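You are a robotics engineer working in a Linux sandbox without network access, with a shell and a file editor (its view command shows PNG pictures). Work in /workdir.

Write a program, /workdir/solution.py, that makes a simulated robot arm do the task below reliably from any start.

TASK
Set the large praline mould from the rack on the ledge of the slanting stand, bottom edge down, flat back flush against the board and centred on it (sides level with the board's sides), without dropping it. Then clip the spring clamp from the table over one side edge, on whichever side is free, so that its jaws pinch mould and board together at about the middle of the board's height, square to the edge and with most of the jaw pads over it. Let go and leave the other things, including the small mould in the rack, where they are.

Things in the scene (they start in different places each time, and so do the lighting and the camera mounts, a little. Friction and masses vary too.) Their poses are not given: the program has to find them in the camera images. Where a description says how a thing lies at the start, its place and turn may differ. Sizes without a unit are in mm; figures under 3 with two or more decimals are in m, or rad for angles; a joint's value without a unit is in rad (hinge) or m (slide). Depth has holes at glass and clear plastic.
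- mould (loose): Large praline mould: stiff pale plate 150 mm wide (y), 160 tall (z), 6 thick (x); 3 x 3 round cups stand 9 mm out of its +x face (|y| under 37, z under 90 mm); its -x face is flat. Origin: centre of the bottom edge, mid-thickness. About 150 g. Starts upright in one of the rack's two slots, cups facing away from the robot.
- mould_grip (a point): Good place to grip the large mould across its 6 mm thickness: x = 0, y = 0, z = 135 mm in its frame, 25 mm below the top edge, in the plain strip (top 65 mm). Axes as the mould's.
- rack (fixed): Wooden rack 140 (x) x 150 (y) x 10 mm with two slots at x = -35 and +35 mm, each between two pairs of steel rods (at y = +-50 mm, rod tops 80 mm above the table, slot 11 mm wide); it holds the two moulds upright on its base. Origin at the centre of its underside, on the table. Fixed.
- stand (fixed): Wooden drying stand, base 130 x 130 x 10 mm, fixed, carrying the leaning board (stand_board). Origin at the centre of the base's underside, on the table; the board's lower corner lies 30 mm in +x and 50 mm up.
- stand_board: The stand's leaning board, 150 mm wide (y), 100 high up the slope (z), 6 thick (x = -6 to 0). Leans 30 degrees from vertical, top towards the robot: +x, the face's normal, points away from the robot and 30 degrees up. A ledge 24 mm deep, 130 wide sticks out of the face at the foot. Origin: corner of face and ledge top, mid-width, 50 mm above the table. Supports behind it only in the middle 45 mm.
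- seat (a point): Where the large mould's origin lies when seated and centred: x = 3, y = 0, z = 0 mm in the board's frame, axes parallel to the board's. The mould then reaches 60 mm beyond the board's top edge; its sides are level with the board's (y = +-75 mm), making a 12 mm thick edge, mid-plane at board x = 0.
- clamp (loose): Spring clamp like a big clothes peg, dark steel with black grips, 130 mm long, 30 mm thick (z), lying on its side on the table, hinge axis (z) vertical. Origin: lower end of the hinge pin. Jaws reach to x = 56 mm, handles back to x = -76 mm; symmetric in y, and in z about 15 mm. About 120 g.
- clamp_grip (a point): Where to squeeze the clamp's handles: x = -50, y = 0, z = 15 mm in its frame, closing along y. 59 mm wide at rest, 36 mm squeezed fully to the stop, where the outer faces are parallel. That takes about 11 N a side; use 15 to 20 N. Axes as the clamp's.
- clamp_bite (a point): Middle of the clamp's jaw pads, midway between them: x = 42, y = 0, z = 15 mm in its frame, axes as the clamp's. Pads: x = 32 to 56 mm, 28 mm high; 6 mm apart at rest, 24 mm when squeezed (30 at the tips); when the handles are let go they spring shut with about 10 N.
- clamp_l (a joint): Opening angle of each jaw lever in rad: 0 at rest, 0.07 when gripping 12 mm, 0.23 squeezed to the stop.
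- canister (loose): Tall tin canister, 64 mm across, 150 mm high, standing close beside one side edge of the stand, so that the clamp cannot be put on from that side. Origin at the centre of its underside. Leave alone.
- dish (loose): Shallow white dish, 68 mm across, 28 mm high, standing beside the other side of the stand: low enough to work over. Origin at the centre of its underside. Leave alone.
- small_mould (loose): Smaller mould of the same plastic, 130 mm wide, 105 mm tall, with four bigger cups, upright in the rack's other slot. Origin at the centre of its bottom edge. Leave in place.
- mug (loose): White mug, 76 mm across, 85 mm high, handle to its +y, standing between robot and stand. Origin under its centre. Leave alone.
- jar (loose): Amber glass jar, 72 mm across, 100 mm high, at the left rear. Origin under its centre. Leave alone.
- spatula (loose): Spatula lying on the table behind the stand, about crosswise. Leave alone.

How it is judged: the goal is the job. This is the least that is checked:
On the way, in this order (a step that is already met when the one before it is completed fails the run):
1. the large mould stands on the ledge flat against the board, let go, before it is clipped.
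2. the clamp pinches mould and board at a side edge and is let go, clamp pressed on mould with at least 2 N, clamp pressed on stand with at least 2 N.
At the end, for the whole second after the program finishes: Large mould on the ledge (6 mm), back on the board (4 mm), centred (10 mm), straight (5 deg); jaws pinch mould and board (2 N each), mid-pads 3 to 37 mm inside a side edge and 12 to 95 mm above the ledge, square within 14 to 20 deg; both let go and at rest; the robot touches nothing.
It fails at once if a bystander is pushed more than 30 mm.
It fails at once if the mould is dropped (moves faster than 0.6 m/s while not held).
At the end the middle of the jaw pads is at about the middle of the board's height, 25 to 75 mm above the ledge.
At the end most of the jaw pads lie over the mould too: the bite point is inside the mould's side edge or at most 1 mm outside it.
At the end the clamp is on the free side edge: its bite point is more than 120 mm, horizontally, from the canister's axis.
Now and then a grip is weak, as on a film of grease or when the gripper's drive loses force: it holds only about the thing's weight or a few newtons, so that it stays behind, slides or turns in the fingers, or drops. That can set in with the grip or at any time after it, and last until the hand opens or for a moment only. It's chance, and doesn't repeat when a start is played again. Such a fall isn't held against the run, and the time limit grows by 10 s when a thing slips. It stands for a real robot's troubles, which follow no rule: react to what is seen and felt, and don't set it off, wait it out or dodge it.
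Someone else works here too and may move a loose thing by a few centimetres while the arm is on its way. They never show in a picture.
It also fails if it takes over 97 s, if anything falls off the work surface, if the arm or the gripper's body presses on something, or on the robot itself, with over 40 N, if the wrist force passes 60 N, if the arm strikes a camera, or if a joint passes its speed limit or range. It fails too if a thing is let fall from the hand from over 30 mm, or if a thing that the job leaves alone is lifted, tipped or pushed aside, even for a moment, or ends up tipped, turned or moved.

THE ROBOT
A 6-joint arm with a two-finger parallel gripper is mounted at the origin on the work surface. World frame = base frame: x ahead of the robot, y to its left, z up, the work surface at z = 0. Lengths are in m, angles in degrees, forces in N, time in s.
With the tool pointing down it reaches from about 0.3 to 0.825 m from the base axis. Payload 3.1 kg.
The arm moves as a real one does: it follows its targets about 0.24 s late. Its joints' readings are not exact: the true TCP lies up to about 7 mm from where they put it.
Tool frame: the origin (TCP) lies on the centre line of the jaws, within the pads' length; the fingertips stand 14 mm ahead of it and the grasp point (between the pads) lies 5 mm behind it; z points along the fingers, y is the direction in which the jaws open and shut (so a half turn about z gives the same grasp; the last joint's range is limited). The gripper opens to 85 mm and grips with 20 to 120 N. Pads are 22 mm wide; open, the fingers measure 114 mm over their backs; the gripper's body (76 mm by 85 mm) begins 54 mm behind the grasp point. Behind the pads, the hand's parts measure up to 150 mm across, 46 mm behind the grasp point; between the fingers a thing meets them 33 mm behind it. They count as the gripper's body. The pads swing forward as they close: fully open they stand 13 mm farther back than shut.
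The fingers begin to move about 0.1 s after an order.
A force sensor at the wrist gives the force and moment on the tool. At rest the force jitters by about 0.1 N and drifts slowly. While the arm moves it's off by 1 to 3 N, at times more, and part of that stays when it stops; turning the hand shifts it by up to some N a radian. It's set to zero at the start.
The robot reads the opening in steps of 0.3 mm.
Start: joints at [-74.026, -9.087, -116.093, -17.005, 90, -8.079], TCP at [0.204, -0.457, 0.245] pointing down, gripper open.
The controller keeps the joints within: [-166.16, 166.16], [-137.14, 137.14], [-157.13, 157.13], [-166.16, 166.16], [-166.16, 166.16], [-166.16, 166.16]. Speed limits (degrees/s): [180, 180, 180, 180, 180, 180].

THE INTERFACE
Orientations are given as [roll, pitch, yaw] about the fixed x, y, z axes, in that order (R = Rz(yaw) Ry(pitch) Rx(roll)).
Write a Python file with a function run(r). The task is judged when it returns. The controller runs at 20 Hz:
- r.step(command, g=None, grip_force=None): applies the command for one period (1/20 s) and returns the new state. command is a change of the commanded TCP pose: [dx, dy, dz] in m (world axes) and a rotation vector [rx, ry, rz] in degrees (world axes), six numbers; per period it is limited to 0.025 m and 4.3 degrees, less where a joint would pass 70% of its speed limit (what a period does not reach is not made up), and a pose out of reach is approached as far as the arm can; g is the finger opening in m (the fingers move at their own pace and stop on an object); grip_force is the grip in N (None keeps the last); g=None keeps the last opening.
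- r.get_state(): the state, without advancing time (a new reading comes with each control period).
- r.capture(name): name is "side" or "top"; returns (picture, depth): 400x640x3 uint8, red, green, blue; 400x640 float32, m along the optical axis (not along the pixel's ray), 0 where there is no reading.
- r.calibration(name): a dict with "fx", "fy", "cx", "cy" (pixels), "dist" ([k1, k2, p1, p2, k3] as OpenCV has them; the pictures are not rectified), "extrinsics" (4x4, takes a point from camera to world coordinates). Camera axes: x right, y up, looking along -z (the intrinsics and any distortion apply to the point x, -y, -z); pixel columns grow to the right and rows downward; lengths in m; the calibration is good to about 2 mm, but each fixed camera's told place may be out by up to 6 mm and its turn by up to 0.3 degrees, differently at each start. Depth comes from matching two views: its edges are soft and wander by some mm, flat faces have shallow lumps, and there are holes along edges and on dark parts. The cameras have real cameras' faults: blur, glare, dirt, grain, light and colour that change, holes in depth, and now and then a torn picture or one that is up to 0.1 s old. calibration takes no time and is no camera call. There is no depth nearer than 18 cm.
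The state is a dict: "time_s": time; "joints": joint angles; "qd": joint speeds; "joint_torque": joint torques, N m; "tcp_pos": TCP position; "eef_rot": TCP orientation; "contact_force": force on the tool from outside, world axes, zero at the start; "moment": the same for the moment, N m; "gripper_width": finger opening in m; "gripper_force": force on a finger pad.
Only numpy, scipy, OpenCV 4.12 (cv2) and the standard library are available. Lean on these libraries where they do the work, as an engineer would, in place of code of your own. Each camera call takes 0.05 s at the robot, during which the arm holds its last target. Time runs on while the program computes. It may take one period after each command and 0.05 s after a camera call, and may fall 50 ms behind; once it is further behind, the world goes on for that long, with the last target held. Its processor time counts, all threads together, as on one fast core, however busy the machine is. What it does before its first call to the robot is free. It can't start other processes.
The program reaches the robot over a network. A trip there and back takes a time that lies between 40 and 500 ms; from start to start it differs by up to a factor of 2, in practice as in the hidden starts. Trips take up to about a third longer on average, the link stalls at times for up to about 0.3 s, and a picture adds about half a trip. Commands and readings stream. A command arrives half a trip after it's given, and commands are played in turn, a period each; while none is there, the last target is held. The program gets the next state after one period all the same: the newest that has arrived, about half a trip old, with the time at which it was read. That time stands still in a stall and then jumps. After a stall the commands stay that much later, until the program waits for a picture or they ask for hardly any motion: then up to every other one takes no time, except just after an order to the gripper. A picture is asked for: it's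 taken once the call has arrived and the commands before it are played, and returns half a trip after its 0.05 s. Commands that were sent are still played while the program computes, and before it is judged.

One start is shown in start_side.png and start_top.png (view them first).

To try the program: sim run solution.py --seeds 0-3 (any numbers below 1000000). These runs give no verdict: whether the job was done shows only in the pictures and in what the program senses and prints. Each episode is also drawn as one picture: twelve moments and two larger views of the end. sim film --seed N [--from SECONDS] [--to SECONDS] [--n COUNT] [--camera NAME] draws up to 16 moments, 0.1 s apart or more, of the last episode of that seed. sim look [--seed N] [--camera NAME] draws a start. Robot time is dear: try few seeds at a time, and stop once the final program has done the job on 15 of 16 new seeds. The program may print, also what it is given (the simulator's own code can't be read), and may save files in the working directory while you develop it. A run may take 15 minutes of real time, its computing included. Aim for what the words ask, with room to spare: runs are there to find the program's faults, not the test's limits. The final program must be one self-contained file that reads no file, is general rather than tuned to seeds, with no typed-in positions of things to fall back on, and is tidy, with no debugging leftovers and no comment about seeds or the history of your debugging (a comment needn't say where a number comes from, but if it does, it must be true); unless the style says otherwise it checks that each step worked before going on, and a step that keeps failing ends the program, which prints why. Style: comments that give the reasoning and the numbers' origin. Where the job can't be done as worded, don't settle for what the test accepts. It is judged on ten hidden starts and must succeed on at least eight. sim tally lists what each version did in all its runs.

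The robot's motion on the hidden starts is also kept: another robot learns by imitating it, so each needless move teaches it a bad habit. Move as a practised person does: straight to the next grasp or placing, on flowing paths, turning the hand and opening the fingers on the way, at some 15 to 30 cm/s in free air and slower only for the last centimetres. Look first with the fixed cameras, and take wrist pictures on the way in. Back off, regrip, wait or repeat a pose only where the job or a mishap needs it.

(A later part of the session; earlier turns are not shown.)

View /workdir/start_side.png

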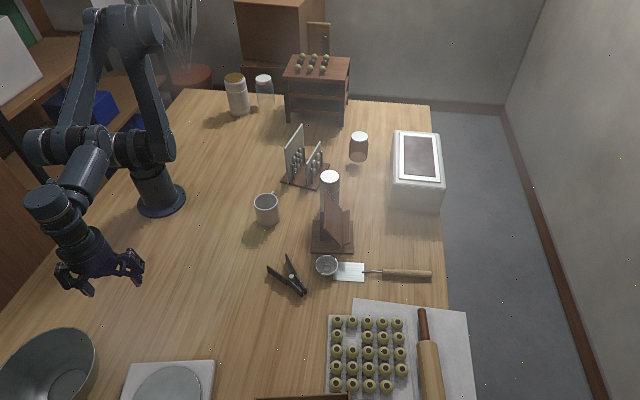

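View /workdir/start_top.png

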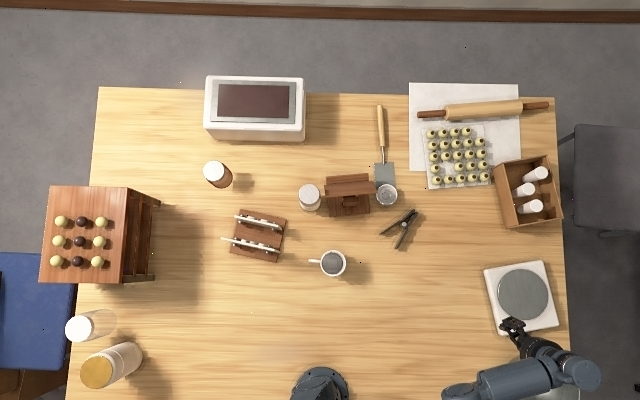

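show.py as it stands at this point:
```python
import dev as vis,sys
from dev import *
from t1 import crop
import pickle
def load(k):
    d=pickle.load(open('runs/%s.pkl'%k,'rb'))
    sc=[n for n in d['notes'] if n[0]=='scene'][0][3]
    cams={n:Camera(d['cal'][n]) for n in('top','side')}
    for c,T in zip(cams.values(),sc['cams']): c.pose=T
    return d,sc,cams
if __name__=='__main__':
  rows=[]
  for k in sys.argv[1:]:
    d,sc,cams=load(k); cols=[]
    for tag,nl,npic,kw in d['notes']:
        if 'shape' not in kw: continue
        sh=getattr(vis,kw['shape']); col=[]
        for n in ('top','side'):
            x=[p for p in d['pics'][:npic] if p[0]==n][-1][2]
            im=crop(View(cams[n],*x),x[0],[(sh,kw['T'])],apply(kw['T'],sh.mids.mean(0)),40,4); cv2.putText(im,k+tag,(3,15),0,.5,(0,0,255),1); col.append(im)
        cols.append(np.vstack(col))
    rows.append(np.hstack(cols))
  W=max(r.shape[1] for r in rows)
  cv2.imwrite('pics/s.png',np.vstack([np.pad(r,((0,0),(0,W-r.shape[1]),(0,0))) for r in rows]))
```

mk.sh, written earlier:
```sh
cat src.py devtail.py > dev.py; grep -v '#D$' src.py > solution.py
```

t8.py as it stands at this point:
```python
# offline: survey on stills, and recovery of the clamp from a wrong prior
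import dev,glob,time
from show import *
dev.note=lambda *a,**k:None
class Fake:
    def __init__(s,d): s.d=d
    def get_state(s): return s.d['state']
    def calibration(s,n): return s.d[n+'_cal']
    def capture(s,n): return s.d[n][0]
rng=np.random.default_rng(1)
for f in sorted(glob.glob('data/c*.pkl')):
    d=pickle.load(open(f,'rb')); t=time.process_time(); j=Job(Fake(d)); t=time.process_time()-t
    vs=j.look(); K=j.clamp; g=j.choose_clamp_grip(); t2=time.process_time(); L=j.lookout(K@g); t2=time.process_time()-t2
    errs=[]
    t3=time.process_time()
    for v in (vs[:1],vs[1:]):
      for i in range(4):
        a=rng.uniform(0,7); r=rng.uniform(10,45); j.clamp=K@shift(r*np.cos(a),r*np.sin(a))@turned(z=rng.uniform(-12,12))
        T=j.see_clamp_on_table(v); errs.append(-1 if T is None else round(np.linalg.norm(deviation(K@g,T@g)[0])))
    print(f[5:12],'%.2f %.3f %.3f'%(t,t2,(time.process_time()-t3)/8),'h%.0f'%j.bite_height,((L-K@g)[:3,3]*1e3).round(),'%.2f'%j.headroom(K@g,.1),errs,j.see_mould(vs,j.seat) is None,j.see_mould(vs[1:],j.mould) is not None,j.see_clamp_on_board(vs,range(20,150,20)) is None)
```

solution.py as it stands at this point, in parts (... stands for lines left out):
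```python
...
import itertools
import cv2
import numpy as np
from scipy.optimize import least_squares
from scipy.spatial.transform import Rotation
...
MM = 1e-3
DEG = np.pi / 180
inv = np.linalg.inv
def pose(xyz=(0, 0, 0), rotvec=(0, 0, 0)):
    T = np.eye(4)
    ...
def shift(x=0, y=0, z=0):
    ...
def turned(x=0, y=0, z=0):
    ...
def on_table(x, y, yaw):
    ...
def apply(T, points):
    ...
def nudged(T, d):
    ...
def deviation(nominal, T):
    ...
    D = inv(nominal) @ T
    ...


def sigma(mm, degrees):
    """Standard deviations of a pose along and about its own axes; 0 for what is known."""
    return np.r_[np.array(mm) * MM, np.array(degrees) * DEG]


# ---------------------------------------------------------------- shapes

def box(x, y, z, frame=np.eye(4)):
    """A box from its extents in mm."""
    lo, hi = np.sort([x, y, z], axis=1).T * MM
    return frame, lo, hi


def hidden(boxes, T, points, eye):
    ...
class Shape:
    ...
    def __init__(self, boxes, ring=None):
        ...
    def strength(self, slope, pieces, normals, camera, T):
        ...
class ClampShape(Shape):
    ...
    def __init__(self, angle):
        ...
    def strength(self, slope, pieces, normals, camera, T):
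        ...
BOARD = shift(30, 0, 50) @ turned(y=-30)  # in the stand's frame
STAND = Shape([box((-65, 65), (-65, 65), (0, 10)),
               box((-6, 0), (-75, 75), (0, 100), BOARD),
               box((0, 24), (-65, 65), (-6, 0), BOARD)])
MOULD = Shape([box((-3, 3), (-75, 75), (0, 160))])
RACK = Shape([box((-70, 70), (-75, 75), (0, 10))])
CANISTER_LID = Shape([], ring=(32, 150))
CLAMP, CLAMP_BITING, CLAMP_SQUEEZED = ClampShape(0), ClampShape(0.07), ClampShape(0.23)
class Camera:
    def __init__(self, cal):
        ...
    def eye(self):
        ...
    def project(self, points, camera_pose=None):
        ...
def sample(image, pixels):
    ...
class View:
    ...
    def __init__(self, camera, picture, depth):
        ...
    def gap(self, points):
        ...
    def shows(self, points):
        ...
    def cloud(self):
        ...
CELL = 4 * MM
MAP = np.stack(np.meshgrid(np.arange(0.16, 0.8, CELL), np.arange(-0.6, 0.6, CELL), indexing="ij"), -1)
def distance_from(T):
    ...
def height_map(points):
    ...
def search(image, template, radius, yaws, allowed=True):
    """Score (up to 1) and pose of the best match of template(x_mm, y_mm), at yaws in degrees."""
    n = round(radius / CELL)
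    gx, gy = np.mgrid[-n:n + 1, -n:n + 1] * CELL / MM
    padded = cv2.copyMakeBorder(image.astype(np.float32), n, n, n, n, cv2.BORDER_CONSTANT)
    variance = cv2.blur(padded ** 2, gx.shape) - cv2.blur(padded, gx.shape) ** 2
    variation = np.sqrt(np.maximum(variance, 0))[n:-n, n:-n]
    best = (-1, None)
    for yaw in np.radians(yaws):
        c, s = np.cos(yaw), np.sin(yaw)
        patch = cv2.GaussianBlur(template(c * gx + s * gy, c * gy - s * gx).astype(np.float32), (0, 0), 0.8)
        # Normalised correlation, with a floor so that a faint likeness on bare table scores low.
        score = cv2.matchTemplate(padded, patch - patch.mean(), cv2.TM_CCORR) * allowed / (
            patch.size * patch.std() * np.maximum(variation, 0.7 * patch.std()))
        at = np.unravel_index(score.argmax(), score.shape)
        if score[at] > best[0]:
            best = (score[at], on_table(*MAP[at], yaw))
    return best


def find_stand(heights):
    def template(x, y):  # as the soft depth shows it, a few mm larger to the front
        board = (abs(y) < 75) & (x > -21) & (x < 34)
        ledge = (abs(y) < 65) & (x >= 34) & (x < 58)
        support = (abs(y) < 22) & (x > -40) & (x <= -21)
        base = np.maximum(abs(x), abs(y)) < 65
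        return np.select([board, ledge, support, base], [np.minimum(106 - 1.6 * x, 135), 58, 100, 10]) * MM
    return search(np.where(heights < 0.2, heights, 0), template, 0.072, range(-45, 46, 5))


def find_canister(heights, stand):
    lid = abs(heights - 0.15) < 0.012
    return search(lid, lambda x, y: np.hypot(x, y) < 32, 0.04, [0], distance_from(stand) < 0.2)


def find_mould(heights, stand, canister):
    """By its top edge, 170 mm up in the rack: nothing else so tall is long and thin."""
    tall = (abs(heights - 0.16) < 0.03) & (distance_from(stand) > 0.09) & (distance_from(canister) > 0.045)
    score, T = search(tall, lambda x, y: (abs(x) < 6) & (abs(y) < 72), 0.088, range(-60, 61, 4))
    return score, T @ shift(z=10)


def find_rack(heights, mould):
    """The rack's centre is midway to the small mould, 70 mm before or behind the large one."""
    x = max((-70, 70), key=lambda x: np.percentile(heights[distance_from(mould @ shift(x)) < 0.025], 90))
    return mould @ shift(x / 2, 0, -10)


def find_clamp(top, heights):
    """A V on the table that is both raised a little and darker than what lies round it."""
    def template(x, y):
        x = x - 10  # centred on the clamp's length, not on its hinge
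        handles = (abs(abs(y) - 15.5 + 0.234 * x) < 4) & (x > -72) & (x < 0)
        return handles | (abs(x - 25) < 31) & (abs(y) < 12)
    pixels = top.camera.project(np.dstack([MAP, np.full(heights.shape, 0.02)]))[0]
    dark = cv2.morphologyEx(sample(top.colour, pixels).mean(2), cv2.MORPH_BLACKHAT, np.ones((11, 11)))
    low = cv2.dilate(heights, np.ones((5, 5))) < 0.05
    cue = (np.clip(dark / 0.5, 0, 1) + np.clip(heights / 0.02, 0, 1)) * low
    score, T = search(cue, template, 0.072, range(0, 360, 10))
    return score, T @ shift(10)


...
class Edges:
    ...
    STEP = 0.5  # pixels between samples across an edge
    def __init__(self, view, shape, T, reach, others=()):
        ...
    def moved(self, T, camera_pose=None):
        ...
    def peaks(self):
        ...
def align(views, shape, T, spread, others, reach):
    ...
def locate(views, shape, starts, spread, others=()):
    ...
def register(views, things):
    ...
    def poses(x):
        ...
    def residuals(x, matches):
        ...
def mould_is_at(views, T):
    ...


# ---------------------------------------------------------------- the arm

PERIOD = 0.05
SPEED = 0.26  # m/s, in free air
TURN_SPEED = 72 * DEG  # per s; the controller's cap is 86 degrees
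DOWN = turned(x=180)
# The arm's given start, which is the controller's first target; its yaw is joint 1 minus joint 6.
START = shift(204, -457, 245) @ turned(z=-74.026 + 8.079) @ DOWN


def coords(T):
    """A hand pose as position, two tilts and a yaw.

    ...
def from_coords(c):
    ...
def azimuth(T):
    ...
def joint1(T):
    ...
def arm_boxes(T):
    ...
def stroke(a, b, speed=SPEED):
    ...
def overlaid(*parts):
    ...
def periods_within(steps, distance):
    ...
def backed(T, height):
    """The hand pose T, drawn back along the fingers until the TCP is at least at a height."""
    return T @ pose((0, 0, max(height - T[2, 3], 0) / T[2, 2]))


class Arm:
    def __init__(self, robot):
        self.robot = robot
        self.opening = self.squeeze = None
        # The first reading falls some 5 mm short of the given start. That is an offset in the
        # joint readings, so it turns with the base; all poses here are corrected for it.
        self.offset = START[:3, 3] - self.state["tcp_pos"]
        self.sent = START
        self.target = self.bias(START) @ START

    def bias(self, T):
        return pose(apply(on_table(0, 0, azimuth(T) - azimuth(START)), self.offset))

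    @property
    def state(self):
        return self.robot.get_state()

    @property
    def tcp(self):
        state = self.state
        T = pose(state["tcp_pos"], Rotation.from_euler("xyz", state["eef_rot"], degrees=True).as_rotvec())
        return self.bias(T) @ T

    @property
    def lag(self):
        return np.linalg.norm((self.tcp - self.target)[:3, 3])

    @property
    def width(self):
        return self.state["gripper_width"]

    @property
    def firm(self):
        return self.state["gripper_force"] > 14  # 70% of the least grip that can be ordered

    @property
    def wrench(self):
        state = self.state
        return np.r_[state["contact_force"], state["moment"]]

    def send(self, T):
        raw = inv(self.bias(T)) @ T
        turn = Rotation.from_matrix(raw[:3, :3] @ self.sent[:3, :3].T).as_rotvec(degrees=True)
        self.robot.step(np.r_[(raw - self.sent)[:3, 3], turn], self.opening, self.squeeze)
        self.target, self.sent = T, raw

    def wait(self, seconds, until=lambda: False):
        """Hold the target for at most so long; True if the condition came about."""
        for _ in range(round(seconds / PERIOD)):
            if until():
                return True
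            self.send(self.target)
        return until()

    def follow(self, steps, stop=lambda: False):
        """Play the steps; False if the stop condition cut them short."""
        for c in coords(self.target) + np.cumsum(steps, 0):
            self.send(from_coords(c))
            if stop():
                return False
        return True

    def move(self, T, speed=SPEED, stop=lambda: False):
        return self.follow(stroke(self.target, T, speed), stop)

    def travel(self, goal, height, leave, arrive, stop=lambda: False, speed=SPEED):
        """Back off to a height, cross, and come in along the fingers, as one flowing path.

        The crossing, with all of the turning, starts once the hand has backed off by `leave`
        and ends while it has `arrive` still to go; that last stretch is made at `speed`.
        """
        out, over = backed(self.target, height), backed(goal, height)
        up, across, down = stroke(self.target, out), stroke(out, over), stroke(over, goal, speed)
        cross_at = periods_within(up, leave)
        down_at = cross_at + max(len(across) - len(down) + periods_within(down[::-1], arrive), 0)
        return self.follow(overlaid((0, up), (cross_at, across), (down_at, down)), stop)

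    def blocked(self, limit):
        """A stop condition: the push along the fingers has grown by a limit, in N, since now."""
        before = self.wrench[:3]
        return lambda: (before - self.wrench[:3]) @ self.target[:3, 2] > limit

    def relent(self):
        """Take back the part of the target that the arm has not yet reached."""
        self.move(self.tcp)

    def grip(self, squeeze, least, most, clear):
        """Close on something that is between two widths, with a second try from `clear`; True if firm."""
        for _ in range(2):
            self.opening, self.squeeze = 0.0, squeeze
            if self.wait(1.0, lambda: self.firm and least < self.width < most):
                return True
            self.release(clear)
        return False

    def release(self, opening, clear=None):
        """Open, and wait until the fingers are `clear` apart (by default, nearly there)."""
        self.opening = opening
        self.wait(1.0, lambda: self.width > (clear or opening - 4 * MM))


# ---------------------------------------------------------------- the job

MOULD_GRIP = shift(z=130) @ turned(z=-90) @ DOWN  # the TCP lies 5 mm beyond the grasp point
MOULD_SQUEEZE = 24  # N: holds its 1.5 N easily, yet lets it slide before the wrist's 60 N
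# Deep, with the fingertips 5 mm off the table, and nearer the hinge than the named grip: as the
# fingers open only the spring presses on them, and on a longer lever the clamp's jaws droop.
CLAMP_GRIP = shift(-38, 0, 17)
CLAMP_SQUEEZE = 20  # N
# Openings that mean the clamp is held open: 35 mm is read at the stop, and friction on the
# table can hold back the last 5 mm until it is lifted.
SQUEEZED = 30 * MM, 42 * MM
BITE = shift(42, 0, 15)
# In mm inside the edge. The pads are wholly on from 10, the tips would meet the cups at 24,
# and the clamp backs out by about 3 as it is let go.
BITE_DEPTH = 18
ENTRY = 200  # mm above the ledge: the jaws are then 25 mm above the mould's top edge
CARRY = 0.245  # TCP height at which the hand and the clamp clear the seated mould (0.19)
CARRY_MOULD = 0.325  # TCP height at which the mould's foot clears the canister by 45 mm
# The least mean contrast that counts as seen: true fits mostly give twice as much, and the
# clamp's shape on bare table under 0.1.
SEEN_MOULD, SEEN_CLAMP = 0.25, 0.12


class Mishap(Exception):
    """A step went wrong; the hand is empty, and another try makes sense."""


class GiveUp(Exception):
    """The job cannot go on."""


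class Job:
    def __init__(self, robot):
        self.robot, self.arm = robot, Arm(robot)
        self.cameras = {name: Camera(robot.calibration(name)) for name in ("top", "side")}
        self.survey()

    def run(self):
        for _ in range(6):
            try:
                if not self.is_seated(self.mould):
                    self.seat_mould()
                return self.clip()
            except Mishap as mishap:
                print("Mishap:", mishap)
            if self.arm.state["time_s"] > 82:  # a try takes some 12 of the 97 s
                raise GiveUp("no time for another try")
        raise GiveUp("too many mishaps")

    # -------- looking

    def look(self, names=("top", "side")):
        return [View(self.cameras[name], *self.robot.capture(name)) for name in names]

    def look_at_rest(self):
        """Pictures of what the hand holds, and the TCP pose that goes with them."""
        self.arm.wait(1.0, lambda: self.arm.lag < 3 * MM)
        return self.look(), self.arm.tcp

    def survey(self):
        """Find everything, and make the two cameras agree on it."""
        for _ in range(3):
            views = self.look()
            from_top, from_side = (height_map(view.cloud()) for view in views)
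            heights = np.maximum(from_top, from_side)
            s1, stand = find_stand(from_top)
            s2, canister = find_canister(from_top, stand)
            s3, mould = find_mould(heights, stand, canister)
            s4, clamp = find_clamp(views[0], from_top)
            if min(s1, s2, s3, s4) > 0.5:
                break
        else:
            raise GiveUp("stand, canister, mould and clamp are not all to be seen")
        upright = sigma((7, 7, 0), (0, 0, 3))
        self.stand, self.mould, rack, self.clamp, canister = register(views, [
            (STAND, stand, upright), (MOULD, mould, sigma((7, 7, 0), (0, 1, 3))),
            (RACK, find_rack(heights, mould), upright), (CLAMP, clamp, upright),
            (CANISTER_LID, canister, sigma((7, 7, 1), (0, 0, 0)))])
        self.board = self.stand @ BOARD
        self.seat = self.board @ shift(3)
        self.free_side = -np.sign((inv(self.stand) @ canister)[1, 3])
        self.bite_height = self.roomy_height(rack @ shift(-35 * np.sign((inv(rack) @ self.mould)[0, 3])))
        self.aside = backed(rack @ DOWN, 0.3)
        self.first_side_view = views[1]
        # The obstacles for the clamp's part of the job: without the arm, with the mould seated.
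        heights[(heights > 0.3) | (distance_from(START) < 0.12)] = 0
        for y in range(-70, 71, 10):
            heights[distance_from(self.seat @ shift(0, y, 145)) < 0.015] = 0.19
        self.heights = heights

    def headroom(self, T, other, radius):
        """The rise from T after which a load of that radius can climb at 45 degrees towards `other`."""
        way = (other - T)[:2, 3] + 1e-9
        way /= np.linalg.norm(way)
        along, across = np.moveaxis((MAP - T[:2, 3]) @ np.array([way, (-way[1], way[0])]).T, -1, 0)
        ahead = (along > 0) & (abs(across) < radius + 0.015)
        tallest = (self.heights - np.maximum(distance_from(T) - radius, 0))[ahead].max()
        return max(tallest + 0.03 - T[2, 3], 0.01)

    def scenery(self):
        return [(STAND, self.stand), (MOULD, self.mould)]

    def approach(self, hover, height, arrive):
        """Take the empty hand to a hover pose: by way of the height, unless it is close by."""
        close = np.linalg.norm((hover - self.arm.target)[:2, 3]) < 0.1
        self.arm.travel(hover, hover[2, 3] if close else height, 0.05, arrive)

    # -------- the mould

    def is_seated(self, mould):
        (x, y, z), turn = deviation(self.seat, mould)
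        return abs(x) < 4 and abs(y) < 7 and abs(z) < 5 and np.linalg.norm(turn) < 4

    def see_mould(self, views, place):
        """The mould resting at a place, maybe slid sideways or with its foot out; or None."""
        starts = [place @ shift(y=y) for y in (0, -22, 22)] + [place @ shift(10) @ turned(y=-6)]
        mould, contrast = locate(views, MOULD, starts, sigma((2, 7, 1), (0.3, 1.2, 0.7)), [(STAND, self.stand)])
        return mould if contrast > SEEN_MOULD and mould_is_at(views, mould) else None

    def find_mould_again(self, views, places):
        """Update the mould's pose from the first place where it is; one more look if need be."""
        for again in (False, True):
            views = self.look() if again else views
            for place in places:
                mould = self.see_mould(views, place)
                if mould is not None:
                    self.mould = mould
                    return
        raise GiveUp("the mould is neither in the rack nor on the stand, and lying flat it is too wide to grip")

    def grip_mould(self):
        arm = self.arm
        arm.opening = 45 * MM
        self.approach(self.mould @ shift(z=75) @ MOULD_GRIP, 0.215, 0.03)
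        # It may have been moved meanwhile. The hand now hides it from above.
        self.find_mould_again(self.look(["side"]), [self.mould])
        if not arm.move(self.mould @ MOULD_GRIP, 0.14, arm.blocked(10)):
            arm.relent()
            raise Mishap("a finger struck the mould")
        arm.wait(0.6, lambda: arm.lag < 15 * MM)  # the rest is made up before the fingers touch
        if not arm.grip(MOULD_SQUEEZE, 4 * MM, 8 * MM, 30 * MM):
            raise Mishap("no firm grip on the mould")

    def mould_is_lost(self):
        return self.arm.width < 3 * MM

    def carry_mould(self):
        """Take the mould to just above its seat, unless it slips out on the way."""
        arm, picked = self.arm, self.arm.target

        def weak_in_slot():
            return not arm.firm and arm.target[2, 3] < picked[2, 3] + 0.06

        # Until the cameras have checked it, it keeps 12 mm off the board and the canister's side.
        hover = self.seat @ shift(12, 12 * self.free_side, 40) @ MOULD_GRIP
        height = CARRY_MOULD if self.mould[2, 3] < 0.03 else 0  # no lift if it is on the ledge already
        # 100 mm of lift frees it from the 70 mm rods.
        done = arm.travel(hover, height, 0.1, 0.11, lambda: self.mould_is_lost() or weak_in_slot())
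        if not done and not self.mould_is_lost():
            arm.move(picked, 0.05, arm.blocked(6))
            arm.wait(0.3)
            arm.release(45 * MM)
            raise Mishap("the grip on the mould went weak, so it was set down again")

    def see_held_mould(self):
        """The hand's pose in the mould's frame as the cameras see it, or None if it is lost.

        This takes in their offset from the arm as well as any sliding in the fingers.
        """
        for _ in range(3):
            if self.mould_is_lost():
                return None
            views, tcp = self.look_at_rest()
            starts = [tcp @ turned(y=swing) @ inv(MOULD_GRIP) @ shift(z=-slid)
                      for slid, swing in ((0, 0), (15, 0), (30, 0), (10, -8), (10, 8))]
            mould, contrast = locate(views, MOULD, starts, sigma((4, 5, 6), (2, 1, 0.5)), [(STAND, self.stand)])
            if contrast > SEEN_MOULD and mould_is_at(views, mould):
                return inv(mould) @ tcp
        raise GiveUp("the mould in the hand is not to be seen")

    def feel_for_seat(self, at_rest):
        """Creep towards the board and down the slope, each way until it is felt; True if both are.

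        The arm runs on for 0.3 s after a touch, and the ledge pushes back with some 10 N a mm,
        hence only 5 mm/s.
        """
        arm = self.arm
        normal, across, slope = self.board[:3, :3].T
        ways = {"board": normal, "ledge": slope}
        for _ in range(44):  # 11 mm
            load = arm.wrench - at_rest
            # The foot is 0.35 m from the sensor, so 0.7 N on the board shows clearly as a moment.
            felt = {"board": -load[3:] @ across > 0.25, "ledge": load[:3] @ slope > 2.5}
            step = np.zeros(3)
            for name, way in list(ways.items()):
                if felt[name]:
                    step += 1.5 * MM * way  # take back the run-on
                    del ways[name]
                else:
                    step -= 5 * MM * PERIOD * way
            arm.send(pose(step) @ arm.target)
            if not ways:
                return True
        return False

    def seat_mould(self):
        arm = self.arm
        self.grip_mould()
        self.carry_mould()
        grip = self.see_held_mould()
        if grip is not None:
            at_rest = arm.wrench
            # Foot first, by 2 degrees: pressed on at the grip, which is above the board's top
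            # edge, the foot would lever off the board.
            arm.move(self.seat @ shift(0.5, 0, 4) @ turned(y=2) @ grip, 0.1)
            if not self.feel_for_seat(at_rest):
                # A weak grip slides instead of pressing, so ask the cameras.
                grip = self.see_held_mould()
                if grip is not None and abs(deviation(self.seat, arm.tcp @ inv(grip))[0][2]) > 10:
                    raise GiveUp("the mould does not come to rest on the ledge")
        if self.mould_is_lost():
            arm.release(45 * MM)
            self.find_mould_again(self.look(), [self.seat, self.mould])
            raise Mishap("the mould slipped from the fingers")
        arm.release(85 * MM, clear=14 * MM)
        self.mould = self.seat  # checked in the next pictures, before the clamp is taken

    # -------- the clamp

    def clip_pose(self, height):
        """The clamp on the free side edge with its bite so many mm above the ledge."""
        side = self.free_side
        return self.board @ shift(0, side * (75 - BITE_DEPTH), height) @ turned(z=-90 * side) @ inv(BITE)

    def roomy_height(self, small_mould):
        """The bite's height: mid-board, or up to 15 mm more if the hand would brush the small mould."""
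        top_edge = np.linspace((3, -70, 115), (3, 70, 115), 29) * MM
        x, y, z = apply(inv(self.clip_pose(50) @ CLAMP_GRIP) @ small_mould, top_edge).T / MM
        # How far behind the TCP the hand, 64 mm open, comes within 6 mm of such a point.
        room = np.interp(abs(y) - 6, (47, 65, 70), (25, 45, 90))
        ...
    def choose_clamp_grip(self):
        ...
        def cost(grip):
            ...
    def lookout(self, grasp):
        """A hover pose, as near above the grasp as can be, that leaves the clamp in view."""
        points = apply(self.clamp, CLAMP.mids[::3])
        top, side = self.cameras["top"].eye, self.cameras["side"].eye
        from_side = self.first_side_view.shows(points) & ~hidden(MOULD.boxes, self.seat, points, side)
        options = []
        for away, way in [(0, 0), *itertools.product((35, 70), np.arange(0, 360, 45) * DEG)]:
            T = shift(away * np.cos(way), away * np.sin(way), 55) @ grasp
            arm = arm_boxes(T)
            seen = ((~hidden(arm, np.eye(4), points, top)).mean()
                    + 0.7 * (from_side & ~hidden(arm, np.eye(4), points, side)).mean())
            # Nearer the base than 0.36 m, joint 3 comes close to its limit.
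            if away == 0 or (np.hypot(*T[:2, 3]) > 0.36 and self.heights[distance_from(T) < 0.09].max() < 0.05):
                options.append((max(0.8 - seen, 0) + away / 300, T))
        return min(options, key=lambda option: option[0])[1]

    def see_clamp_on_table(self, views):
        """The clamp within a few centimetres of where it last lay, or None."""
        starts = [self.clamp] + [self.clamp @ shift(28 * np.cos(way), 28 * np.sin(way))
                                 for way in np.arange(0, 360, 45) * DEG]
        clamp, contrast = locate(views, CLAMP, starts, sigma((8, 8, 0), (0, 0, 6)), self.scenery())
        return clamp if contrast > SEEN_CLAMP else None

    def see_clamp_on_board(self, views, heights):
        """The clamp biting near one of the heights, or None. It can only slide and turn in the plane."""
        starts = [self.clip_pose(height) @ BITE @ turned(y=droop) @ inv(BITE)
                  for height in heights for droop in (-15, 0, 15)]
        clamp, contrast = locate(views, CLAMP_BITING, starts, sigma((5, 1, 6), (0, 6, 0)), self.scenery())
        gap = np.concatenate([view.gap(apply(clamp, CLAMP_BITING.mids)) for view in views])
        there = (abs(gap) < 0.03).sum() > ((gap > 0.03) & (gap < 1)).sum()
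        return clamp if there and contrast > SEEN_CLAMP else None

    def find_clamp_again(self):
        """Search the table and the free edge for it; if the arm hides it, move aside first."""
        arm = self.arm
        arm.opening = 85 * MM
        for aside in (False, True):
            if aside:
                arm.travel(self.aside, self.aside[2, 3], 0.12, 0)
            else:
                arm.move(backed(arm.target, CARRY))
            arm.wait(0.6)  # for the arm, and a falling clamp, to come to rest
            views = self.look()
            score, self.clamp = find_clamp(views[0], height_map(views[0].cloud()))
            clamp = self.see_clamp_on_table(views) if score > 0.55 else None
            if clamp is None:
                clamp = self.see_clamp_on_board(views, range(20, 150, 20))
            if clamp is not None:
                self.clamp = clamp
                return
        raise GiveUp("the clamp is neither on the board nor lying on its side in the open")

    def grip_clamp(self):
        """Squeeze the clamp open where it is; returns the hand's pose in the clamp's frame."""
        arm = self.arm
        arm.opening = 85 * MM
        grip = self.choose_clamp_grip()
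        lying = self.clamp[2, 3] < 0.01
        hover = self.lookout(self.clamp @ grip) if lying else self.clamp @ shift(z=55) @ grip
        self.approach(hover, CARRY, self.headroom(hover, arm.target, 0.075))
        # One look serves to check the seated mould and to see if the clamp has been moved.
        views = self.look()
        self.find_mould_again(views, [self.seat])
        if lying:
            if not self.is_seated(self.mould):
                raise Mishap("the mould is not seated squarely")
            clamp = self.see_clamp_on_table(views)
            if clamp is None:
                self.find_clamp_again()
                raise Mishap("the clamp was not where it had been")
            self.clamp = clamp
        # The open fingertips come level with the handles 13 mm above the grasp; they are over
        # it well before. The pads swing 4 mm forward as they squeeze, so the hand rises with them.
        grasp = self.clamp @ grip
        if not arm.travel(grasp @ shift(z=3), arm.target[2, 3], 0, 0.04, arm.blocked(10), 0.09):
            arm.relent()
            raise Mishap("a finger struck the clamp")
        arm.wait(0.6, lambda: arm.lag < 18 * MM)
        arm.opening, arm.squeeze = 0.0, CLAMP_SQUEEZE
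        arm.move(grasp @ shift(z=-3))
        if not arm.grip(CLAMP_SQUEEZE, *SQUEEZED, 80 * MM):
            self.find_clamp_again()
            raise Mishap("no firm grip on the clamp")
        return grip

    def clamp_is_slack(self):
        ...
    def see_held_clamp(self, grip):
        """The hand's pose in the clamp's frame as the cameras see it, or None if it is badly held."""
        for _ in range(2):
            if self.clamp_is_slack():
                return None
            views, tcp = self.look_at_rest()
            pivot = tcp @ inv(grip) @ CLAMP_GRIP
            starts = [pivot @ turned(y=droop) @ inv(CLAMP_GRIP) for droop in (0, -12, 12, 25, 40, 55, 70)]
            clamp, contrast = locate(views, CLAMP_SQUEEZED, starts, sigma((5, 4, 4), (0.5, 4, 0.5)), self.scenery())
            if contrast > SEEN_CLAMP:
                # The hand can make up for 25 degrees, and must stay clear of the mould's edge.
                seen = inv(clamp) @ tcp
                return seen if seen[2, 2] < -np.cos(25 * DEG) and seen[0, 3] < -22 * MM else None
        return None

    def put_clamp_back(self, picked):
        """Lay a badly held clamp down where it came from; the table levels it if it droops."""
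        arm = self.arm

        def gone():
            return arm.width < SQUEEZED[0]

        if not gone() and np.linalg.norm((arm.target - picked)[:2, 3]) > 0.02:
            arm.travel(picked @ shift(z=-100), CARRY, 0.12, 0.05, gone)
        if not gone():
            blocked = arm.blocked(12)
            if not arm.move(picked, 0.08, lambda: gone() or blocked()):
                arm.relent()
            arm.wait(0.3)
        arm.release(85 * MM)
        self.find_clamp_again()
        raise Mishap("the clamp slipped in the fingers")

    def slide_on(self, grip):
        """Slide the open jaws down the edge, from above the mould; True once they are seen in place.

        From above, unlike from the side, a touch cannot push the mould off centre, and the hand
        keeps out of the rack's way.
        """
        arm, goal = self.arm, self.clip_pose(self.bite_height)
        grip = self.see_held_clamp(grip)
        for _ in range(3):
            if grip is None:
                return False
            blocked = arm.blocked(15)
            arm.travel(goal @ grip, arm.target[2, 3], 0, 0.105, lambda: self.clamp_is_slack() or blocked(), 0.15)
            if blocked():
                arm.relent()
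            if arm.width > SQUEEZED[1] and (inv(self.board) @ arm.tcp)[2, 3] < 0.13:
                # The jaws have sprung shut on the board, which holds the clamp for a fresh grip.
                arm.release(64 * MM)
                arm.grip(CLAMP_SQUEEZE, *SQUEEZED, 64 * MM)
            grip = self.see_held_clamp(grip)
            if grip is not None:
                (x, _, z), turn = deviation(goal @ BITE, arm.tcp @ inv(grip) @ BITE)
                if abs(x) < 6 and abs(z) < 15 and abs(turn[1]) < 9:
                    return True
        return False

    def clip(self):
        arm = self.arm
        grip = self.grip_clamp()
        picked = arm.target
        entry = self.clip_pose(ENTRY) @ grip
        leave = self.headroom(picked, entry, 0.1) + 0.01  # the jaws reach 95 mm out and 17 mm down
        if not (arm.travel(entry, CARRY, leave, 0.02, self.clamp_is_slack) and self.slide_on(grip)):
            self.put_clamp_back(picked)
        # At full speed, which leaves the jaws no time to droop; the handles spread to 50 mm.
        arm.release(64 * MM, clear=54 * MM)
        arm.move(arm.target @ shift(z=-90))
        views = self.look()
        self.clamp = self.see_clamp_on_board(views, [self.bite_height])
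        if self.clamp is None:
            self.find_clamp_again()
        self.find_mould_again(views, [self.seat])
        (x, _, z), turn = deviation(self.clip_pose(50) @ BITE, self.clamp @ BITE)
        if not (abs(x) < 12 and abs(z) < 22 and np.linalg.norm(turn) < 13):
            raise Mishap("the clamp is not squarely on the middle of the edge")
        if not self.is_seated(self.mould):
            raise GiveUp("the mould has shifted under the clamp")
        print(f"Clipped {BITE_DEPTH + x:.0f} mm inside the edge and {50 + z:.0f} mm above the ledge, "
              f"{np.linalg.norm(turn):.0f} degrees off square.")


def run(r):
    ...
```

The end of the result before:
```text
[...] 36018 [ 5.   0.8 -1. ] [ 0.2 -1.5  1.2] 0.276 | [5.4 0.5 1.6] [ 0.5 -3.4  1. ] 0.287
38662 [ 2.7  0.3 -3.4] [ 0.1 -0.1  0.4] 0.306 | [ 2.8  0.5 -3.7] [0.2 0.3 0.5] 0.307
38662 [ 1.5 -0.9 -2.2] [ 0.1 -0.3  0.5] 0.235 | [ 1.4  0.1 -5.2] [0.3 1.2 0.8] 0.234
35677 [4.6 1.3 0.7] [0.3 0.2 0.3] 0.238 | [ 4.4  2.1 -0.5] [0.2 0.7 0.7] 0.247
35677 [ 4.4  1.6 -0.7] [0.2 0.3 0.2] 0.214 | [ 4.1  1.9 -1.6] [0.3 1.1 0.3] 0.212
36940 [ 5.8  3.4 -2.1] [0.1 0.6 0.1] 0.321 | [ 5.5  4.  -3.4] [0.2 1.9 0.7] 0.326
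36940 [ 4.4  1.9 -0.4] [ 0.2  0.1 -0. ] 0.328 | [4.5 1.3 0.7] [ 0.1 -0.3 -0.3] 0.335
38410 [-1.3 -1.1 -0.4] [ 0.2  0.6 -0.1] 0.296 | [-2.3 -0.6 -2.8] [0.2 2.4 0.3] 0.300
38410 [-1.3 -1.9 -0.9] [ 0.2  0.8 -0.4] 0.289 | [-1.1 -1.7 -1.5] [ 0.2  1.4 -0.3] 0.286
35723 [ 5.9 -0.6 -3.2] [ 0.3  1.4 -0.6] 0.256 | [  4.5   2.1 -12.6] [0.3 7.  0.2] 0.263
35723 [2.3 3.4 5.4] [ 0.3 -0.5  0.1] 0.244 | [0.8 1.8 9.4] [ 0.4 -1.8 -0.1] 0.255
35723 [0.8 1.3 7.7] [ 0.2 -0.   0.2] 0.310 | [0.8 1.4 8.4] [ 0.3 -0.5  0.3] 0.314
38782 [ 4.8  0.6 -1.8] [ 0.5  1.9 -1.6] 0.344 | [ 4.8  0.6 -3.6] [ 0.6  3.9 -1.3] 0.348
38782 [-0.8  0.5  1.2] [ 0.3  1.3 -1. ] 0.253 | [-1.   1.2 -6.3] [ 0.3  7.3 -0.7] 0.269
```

```bash
cd /workdir; python3 - <<'E'
s=open('src.py').read()
def rep(a,b):
    global s
    assert s.count(a)==1,(s.count(a),a); s=s.replace(a,b)
def cut(a,b,new):
    global s
    assert s.count(a)==1,a
    i=s.index(a); j=s.index(b,i); s=s[:i]+new+s[j:]
rep('''    """Score (up to 1) and pose of the best match of template(x_mm, y_mm), at yaws in degrees."""''',
'''    """Score (up to 1) and pose of each match of template(x_mm, y_mm), best first; yaws in degrees."""''')
rep('''    best = (-1, None)
    for yaw in np.radians(yaws):''','''    scores, yaws = [], np.radians(yaws)
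    for yaw in yaws:''')
cut('        score = cv2.matchTemplate','\n\ndef find_stand','''        scores.append(cv2.matchTemplate(padded, patch - patch.mean(), cv2.TM_CCORR) / (
            patch.size * patch.std() * np.maximum(variation, 0.7 * patch.std())))
    scores = np.array(scores)
    best = scores.max(0) * allowed
    while True:
        i, j = np.unravel_index(best.argmax(), best.shape)
        T = on_table(*MAP[i, j], yaws[scores[:, i, j].argmax()])
        yield best[i, j], T
        best[distance_from(T) < radius] = -1
''')
rep("return search(np.where(heights < 0.2, heights, 0), template, 0.072, range(-45, 46, 5))","return next(search(np.where(heights < 0.2, heights, 0), template, 0.072, range(-45, 46, 5)))")
rep("return search(lid, lambda x, y: np.hypot(x, y) < 32, 0.04, [0], distance_from(stand) < 0.2)","return next(search(lid, lambda x, y: np.hypot(x, y) < 32, 0.04, [0], distance_from(stand) < 0.2))")
rep("score, T = search(tall, lambda x, y: (abs(x) < 6) & (abs(y) < 72), 0.088, range(-60, 61, 4))","score, T = next(search(tall, lambda x, y: (abs(x) < 6) & (abs(y) < 72), 0.088, range(-60, 61, 4)))")
rep('''def find_clamp(top, heights):
    """A V on the table that is both raised a little and darker than what lies round it."""
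''','''def find_clamp(views, heights):
    """A V within reach that is both raised a little and darker than what lies round it.

    The spatula or a shadow can come close to that, so the edges decide among the best three;
    returns their contrast and the pose.
    """
''')
rep("    pixels = top.camera.project(np.dstack","    top = views[0]\n    pixels = top.camera.project(np.dstack")
rep('''    score, T = search(cue, template, 0.072, range(0, 360, 10))
    return score, T @ shift(10)
''','''    reach = np.linalg.norm(MAP, axis=-1)
    matches = search(cue, template, 0.072, range(0, 360, 10), (reach > 0.3) & (reach < 0.8))
    places = [T @ shift(10) for _, T in itertools.islice(matches, 3)]
    contrasts = [np.mean([align([view], CLAMP, T, UPRIGHT, (), 9)[1] for view in views]) for T in places]
    note('cands',np.round(contrasts,2)) #D
    return max(contrasts), places[np.argmax(contrasts)]
''')
rep('''

# ---------------------------------------------------------------- shapes''','''

UPRIGHT = sigma((7, 7, 0), (0, 0, 3))  # how well the rough search places a thing on the table


# ---------------------------------------------------------------- shapes''')
rep("        upright = sigma((7, 7, 0), (0, 0, 3))\n","")
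s=s.replace(", upright)",", UPRIGHT)")
rep('''            s4, clamp = find_clamp(views[0], from_top)
            if min(s1, s2, s3, s4) > 0.5:''','''            s4, clamp = find_clamp(views, from_top)
            if min(s1, s2, s3) > 0.45 and s4 > SEEN_CLAMP:''')
rep("[ahead].max()","[ahead].max(initial=0)")
rep("self.heights[distance_from(T) < 0.09].max() < 0.05","(self.heights[distance_from(T) < 0.09] < 0.05).all()")
rep('''MOULD_SQUEEZE = 24  # N: holds its 1.5 N easily, yet lets it slide before the wrist's 60 N
''','')
rep("CLAMP_SQUEEZE = 20  # N\n","")
rep('''DOWN = turned(x=180)
''','''# The gripper's least force, in N. It is what the clamp asks for, and the mould slides in it
# before the wrist's 60 N are reached.
SQUEEZE = 20
DOWN = turned(x=180)
''')
rep("self.opening = self.squeeze = None","self.opening = None")
rep("self.opening, self.squeeze)","self.opening, SQUEEZE)")
rep("> 14  # 70% of the least grip that can be ordered","> 0.7 * SQUEEZE")
rep("def grip(self, squeeze, least","def grip(self, least")
rep("self.opening, self.squeeze = 0.0, squeeze","self.opening = 0.0")
rep("arm.opening, arm.squeeze = 0.0, CLAMP_SQUEEZE","arm.opening = 0.0")
s=s.replace("(MOULD_SQUEEZE, ","(").replace("(CLAMP_SQUEEZE, ","(")
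cut('    def seat_mould','    # -------- the clamp','''    def seat_mould(self):
        arm = self.arm
        self.grip_mould()
        self.carry_mould()
        for _ in range(3):
            grip = self.see_held_mould()
            if grip is None:
                arm.release(45 * MM)
                self.find_mould_again(self.look(), [self.seat, self.mould])
                raise Mishap("the mould slipped from the fingers")
            (_, y, z), _ = deviation(self.seat, arm.tcp @ inv(grip))
            if z < 10:
                # It has slid down to the ledge: leave it there, for a fresh grip if it needs one.
                arm.release(45 * MM)
                self.find_mould_again(self.look(), [self.seat @ shift(y=y)])
                raise Mishap("the mould slid in the fingers")
            at_rest = arm.wrench
            self._g=grip #D
            # Foot first, by 2 degrees: pressed on at the grip, which is above the board's top
            # edge, the foot would lever off the board.
            if not arm.move(self.seat @ shift(0.5, 0, 4) @ turned(y=2) @ grip, 0.1, arm.blocked(8)):
                arm.relent()
            elif self.feel_for_seat(at_rest):
                note('release',fmt(inv(self.seat)@arm.tcp@inv(grip))) #D
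                arm.release(85 * MM, clear=14 * MM)
                self.mould = self.seat  # checked in the next pictures, before the clamp is taken
                return
        raise GiveUp("the mould does not come to rest on the ledge")

''')
rep("""            load = arm.wrench - at_rest
""","""            load = arm.wrench - at_rest
            if self.mould_is_lost() or load[:3] @ slope > 20:
                return False
""")
cut('    def see_clamp_on_table','    def see_clamp_on_board','''    def see_clamp_on_table(self, views, places, least):
        """The clamp within a few centimetres of one of the places, or None."""
        ring = [shift(28 * np.cos(way), 28 * np.sin(way)) for way in np.arange(0, 360, 45) * DEG]
        starts = [T @ step for T in places for step in [shift(), *ring]]
        clamp, contrast = locate(views, CLAMP, starts, sigma((8, 8, 0), (0, 0, 6)), self.scenery())
        note('clamp',fmt(inv(places[0])@clamp),'%.2f'%contrast,T=clamp,shape='CLAMP') #D
        return clamp if contrast > least else None

''')
rep("clamp = self.see_clamp_on_table(views)\n            if clamp is None:\n                self.find","clamp = self.see_clamp_on_table(views, [self.clamp], SEEN_CLAMP)\n            if clamp is None:\n                self.find")
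cut('            score, self.clamp = find_clamp','    def grip_clamp','''            places = [find_clamp(views, height_map(views[0].cloud()))[1], self.lay_at]
            clamp = self.see_clamp_on_table(views, places, FOUND_CLAMP)
            if clamp is not None and self.has_room(clamp):
                self.clamp = self.lay_at = clamp
                return
            self.clamp = self.see_clamp_on_board(views, range(20, 150, 20))
            if self.clamp is not None:
                return
        raise GiveUp("the clamp is neither on the board nor lying on its side with room to grip it")

    def has_room(self, clamp):
        """Whether the open hand, 150 mm by 85, can come down on a clamp that lies there."""
        x, y = np.moveaxis(abs(apply(inv(clamp @ CLAMP_GRIP), np.dstack([MAP, self.heights]))[..., :2]), -1, 0)
        fingers, hand = (x < 0.018) & (y < 0.064), (x < 0.045) & (y < 0.08)
        return (self.heights[fingers] < 0.04).all() and (self.heights[hand] < 0.06).all()

''')
rep("            self.clamp = clamp\n        # The open","            self.clamp = self.lay_at = clamp\n        # The open")
rep("        self.board = self.stand @ BOARD\n","        self.lay_at = self.clamp  # its last place on the table\n        self.board = self.stand @ BOARD\n")
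rep("SEEN_MOULD, SEEN_CLAMP = 0.25, 0.12\n","SEEN_MOULD, SEEN_CLAMP = 0.25, 0.12\nFOUND_CLAMP = 0.19  # for a search of the whole table, where clutter reaches 0.14\n")
cut('''            pivot = tcp @ inv(grip)''','''            note('heldclamp\'''','''            expected = tcp @ inv(grip)
            starts = [expected @ CLAMP_GRIP @ turned(y=droop) @ inv(CLAMP_GRIP) for droop in range(-15, 80, 15)]
            clamp, contrast = locate(views, CLAMP_SQUEEZED, [expected], sigma((5, 3, 3), (0.4, 0.8, 0.4)), self.scenery())
            slipped = locate(views, CLAMP_SQUEEZED, starts, sigma((5, 4, 5), (0.5, 5, 0.5)), self.scenery())
            # Droop is hard to see, and a free fit gains up to 7% by chance: ask for twice that.
            if slipped[1] > 1.14 * contrast:
                clamp, contrast = slipped
                note('SLIPPED') #D
''')
rep("def put_clamp_back(self, picked):\n        \"\"\"Lay a badly held clamp down where it came from; the table levels it if it droops.\"\"\"\n        arm = self.arm\n",
"def put_clamp_back(self, grip):\n        \"\"\"Lay a badly held clamp down where it last lay; the table levels it if it droops.\"\"\"\n        arm, place = self.arm, self.lay_at @ grip\n")
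rep("(arm.target - picked)[:2, 3]","(arm.target - place)[:2, 3]")
rep("arm.travel(picked @ shift(z=-100)","arm.travel(place @ shift(z=-100)")
rep("arm.move(picked, 0.08,","arm.move(place, 0.08,")
rep("self.put_clamp_back(picked)","self.put_clamp_back(grip)")
rep("        picked = arm.target\n        entry","        entry")
rep("self.headroom(picked, entry, 0.1)","self.headroom(arm.target, entry, 0.1)")
open('src.py','w').write(s)
E
sh mk.sh; cat > t13.py <<'E'
import dev,glob,time
from show import *
dev.note=lambda t,*a,**k:print(*a,end=' ') if t=='cands' else None
_s=dev.search
def srch(*a):
    g=_s(*a); r=[next(g) for _ in range(3)]; print('%.2f/%.2f'%(r[0][0],r[1][0]),end=' '); return iter(r)
dev.search=srch
class Fake:
    def __init__(s,d): s.d=d
    def get_state(s): return s.d['state']
    def calibration(s,n): return s.d[n+'_cal']
    def capture(s,n): return s.d[n][0]
for f in sorted(glob.glob('data/c*.pkl')):
    d=pickle.load(open(f,'rb')); t=time.process_time(); j=Job(Fake(d)); print(f[5:12],'%.2f'%(time.process_time()-t),j.has_room(j.clamp))
E
OMP_NUM_THREADS=1 python3 t13.py; grep -c '' solution.py; grep -n '^def \|^class ' solution.py | awk -F: '{print $2}' | sort | uniq -d
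```

```text
0.91/0.75 0.91/0.22 0.83/0.53 0.84/0.63 [0.26 0.03 0.08] c0_868. 0.51 True
0.93/0.74 0.85/0.10 0.80/0.51 0.77/0.61 [0.29 0.09 0.02] c1_869. 0.48 True
0.94/0.74 0.85/0.02 0.82/0.46 0.74/0.64 [0.28 0.11 0.06] c2_865. 0.49 False
0.93/0.71 0.87/0.08 0.71/0.49 0.74/0.61 [0.19 0.09 0.05] c3_866. 0.49 True
0.94/0.71 0.84/0.06 0.85/0.45 0.82/0.66 [0.25 0.1  0.09] c_34661 0.46 True
0.92/0.73 0.85/0.14 0.79/0.57 0.83/0.62 [0.25 0.1  0.09] c_35087 0.47 False
0.95/0.77 0.84/0.08 0.66/0.36 0.81/0.59 [0.27 0.04 0.09] c_35677 0.47 True
0.92/0.71 0.90/0.06 0.83/0.58 0.80/0.60 [0.36 0.07 0.08] c_35723 0.46 True
0.93/0.70 0.89/0.35 0.77/0.46 0.73/0.66 [0.29 0.08 0.09] c_35976 0.46 True
0.94/0.71 0.85/0.05 0.77/0.45 0.77/0.68 [0.27 0.11 0.1 ] c_36018 0.46 False
0.94/0.73 0.84/0.01 0.81/0.49 0.73/0.70 [0.31 0.14 0.05] c_36072 0.48 True
0.95/0.71 0.88/0.12 0.75/0.57 0.81/0.64 [0.31 0.09 0.09] c_36940 0.46 True
0.93/0.70 0.85/0.02 0.62/0.37 0.79/0.67 [0.28 0.09 0.07] c_37046 0.45 True
0.90/0.71 0.84/0.11 0.85/0.46 0.78/0.64 [0.28 0.08 0.15] c_38096 0.44 True
0.92/0.70 0.85/0.07 0.68/0.47 0.78/0.61 [0.3  0.03 0.06] c_38176 0.44 True
0.96/0.73 0.88/0.02 0.70/0.32 0.81/0.59 [0.32 0.06 0.1 ] c_38338 0.45 True
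0.95/0.70 0.85/0.08 0.81/0.53 0.71/0.57 [0.25 0.05 0.08] c_38410 0.44 True
0.95/0.76 0.87/0.05 0.67/0.52 0.77/0.71 [0.26 0.05 0.08] c_38662 0.45 True
0.95/0.73 0.82/0.09 0.79/0.48 0.82/0.71 [0.26 0.08 0.1 ] c_38693 0.44 False
0.94/0.76 0.82/0.00 0.80/0.44 0.81/0.61 [0.26 0.11 0.1 ] c_38782 0.44 True
1054
```

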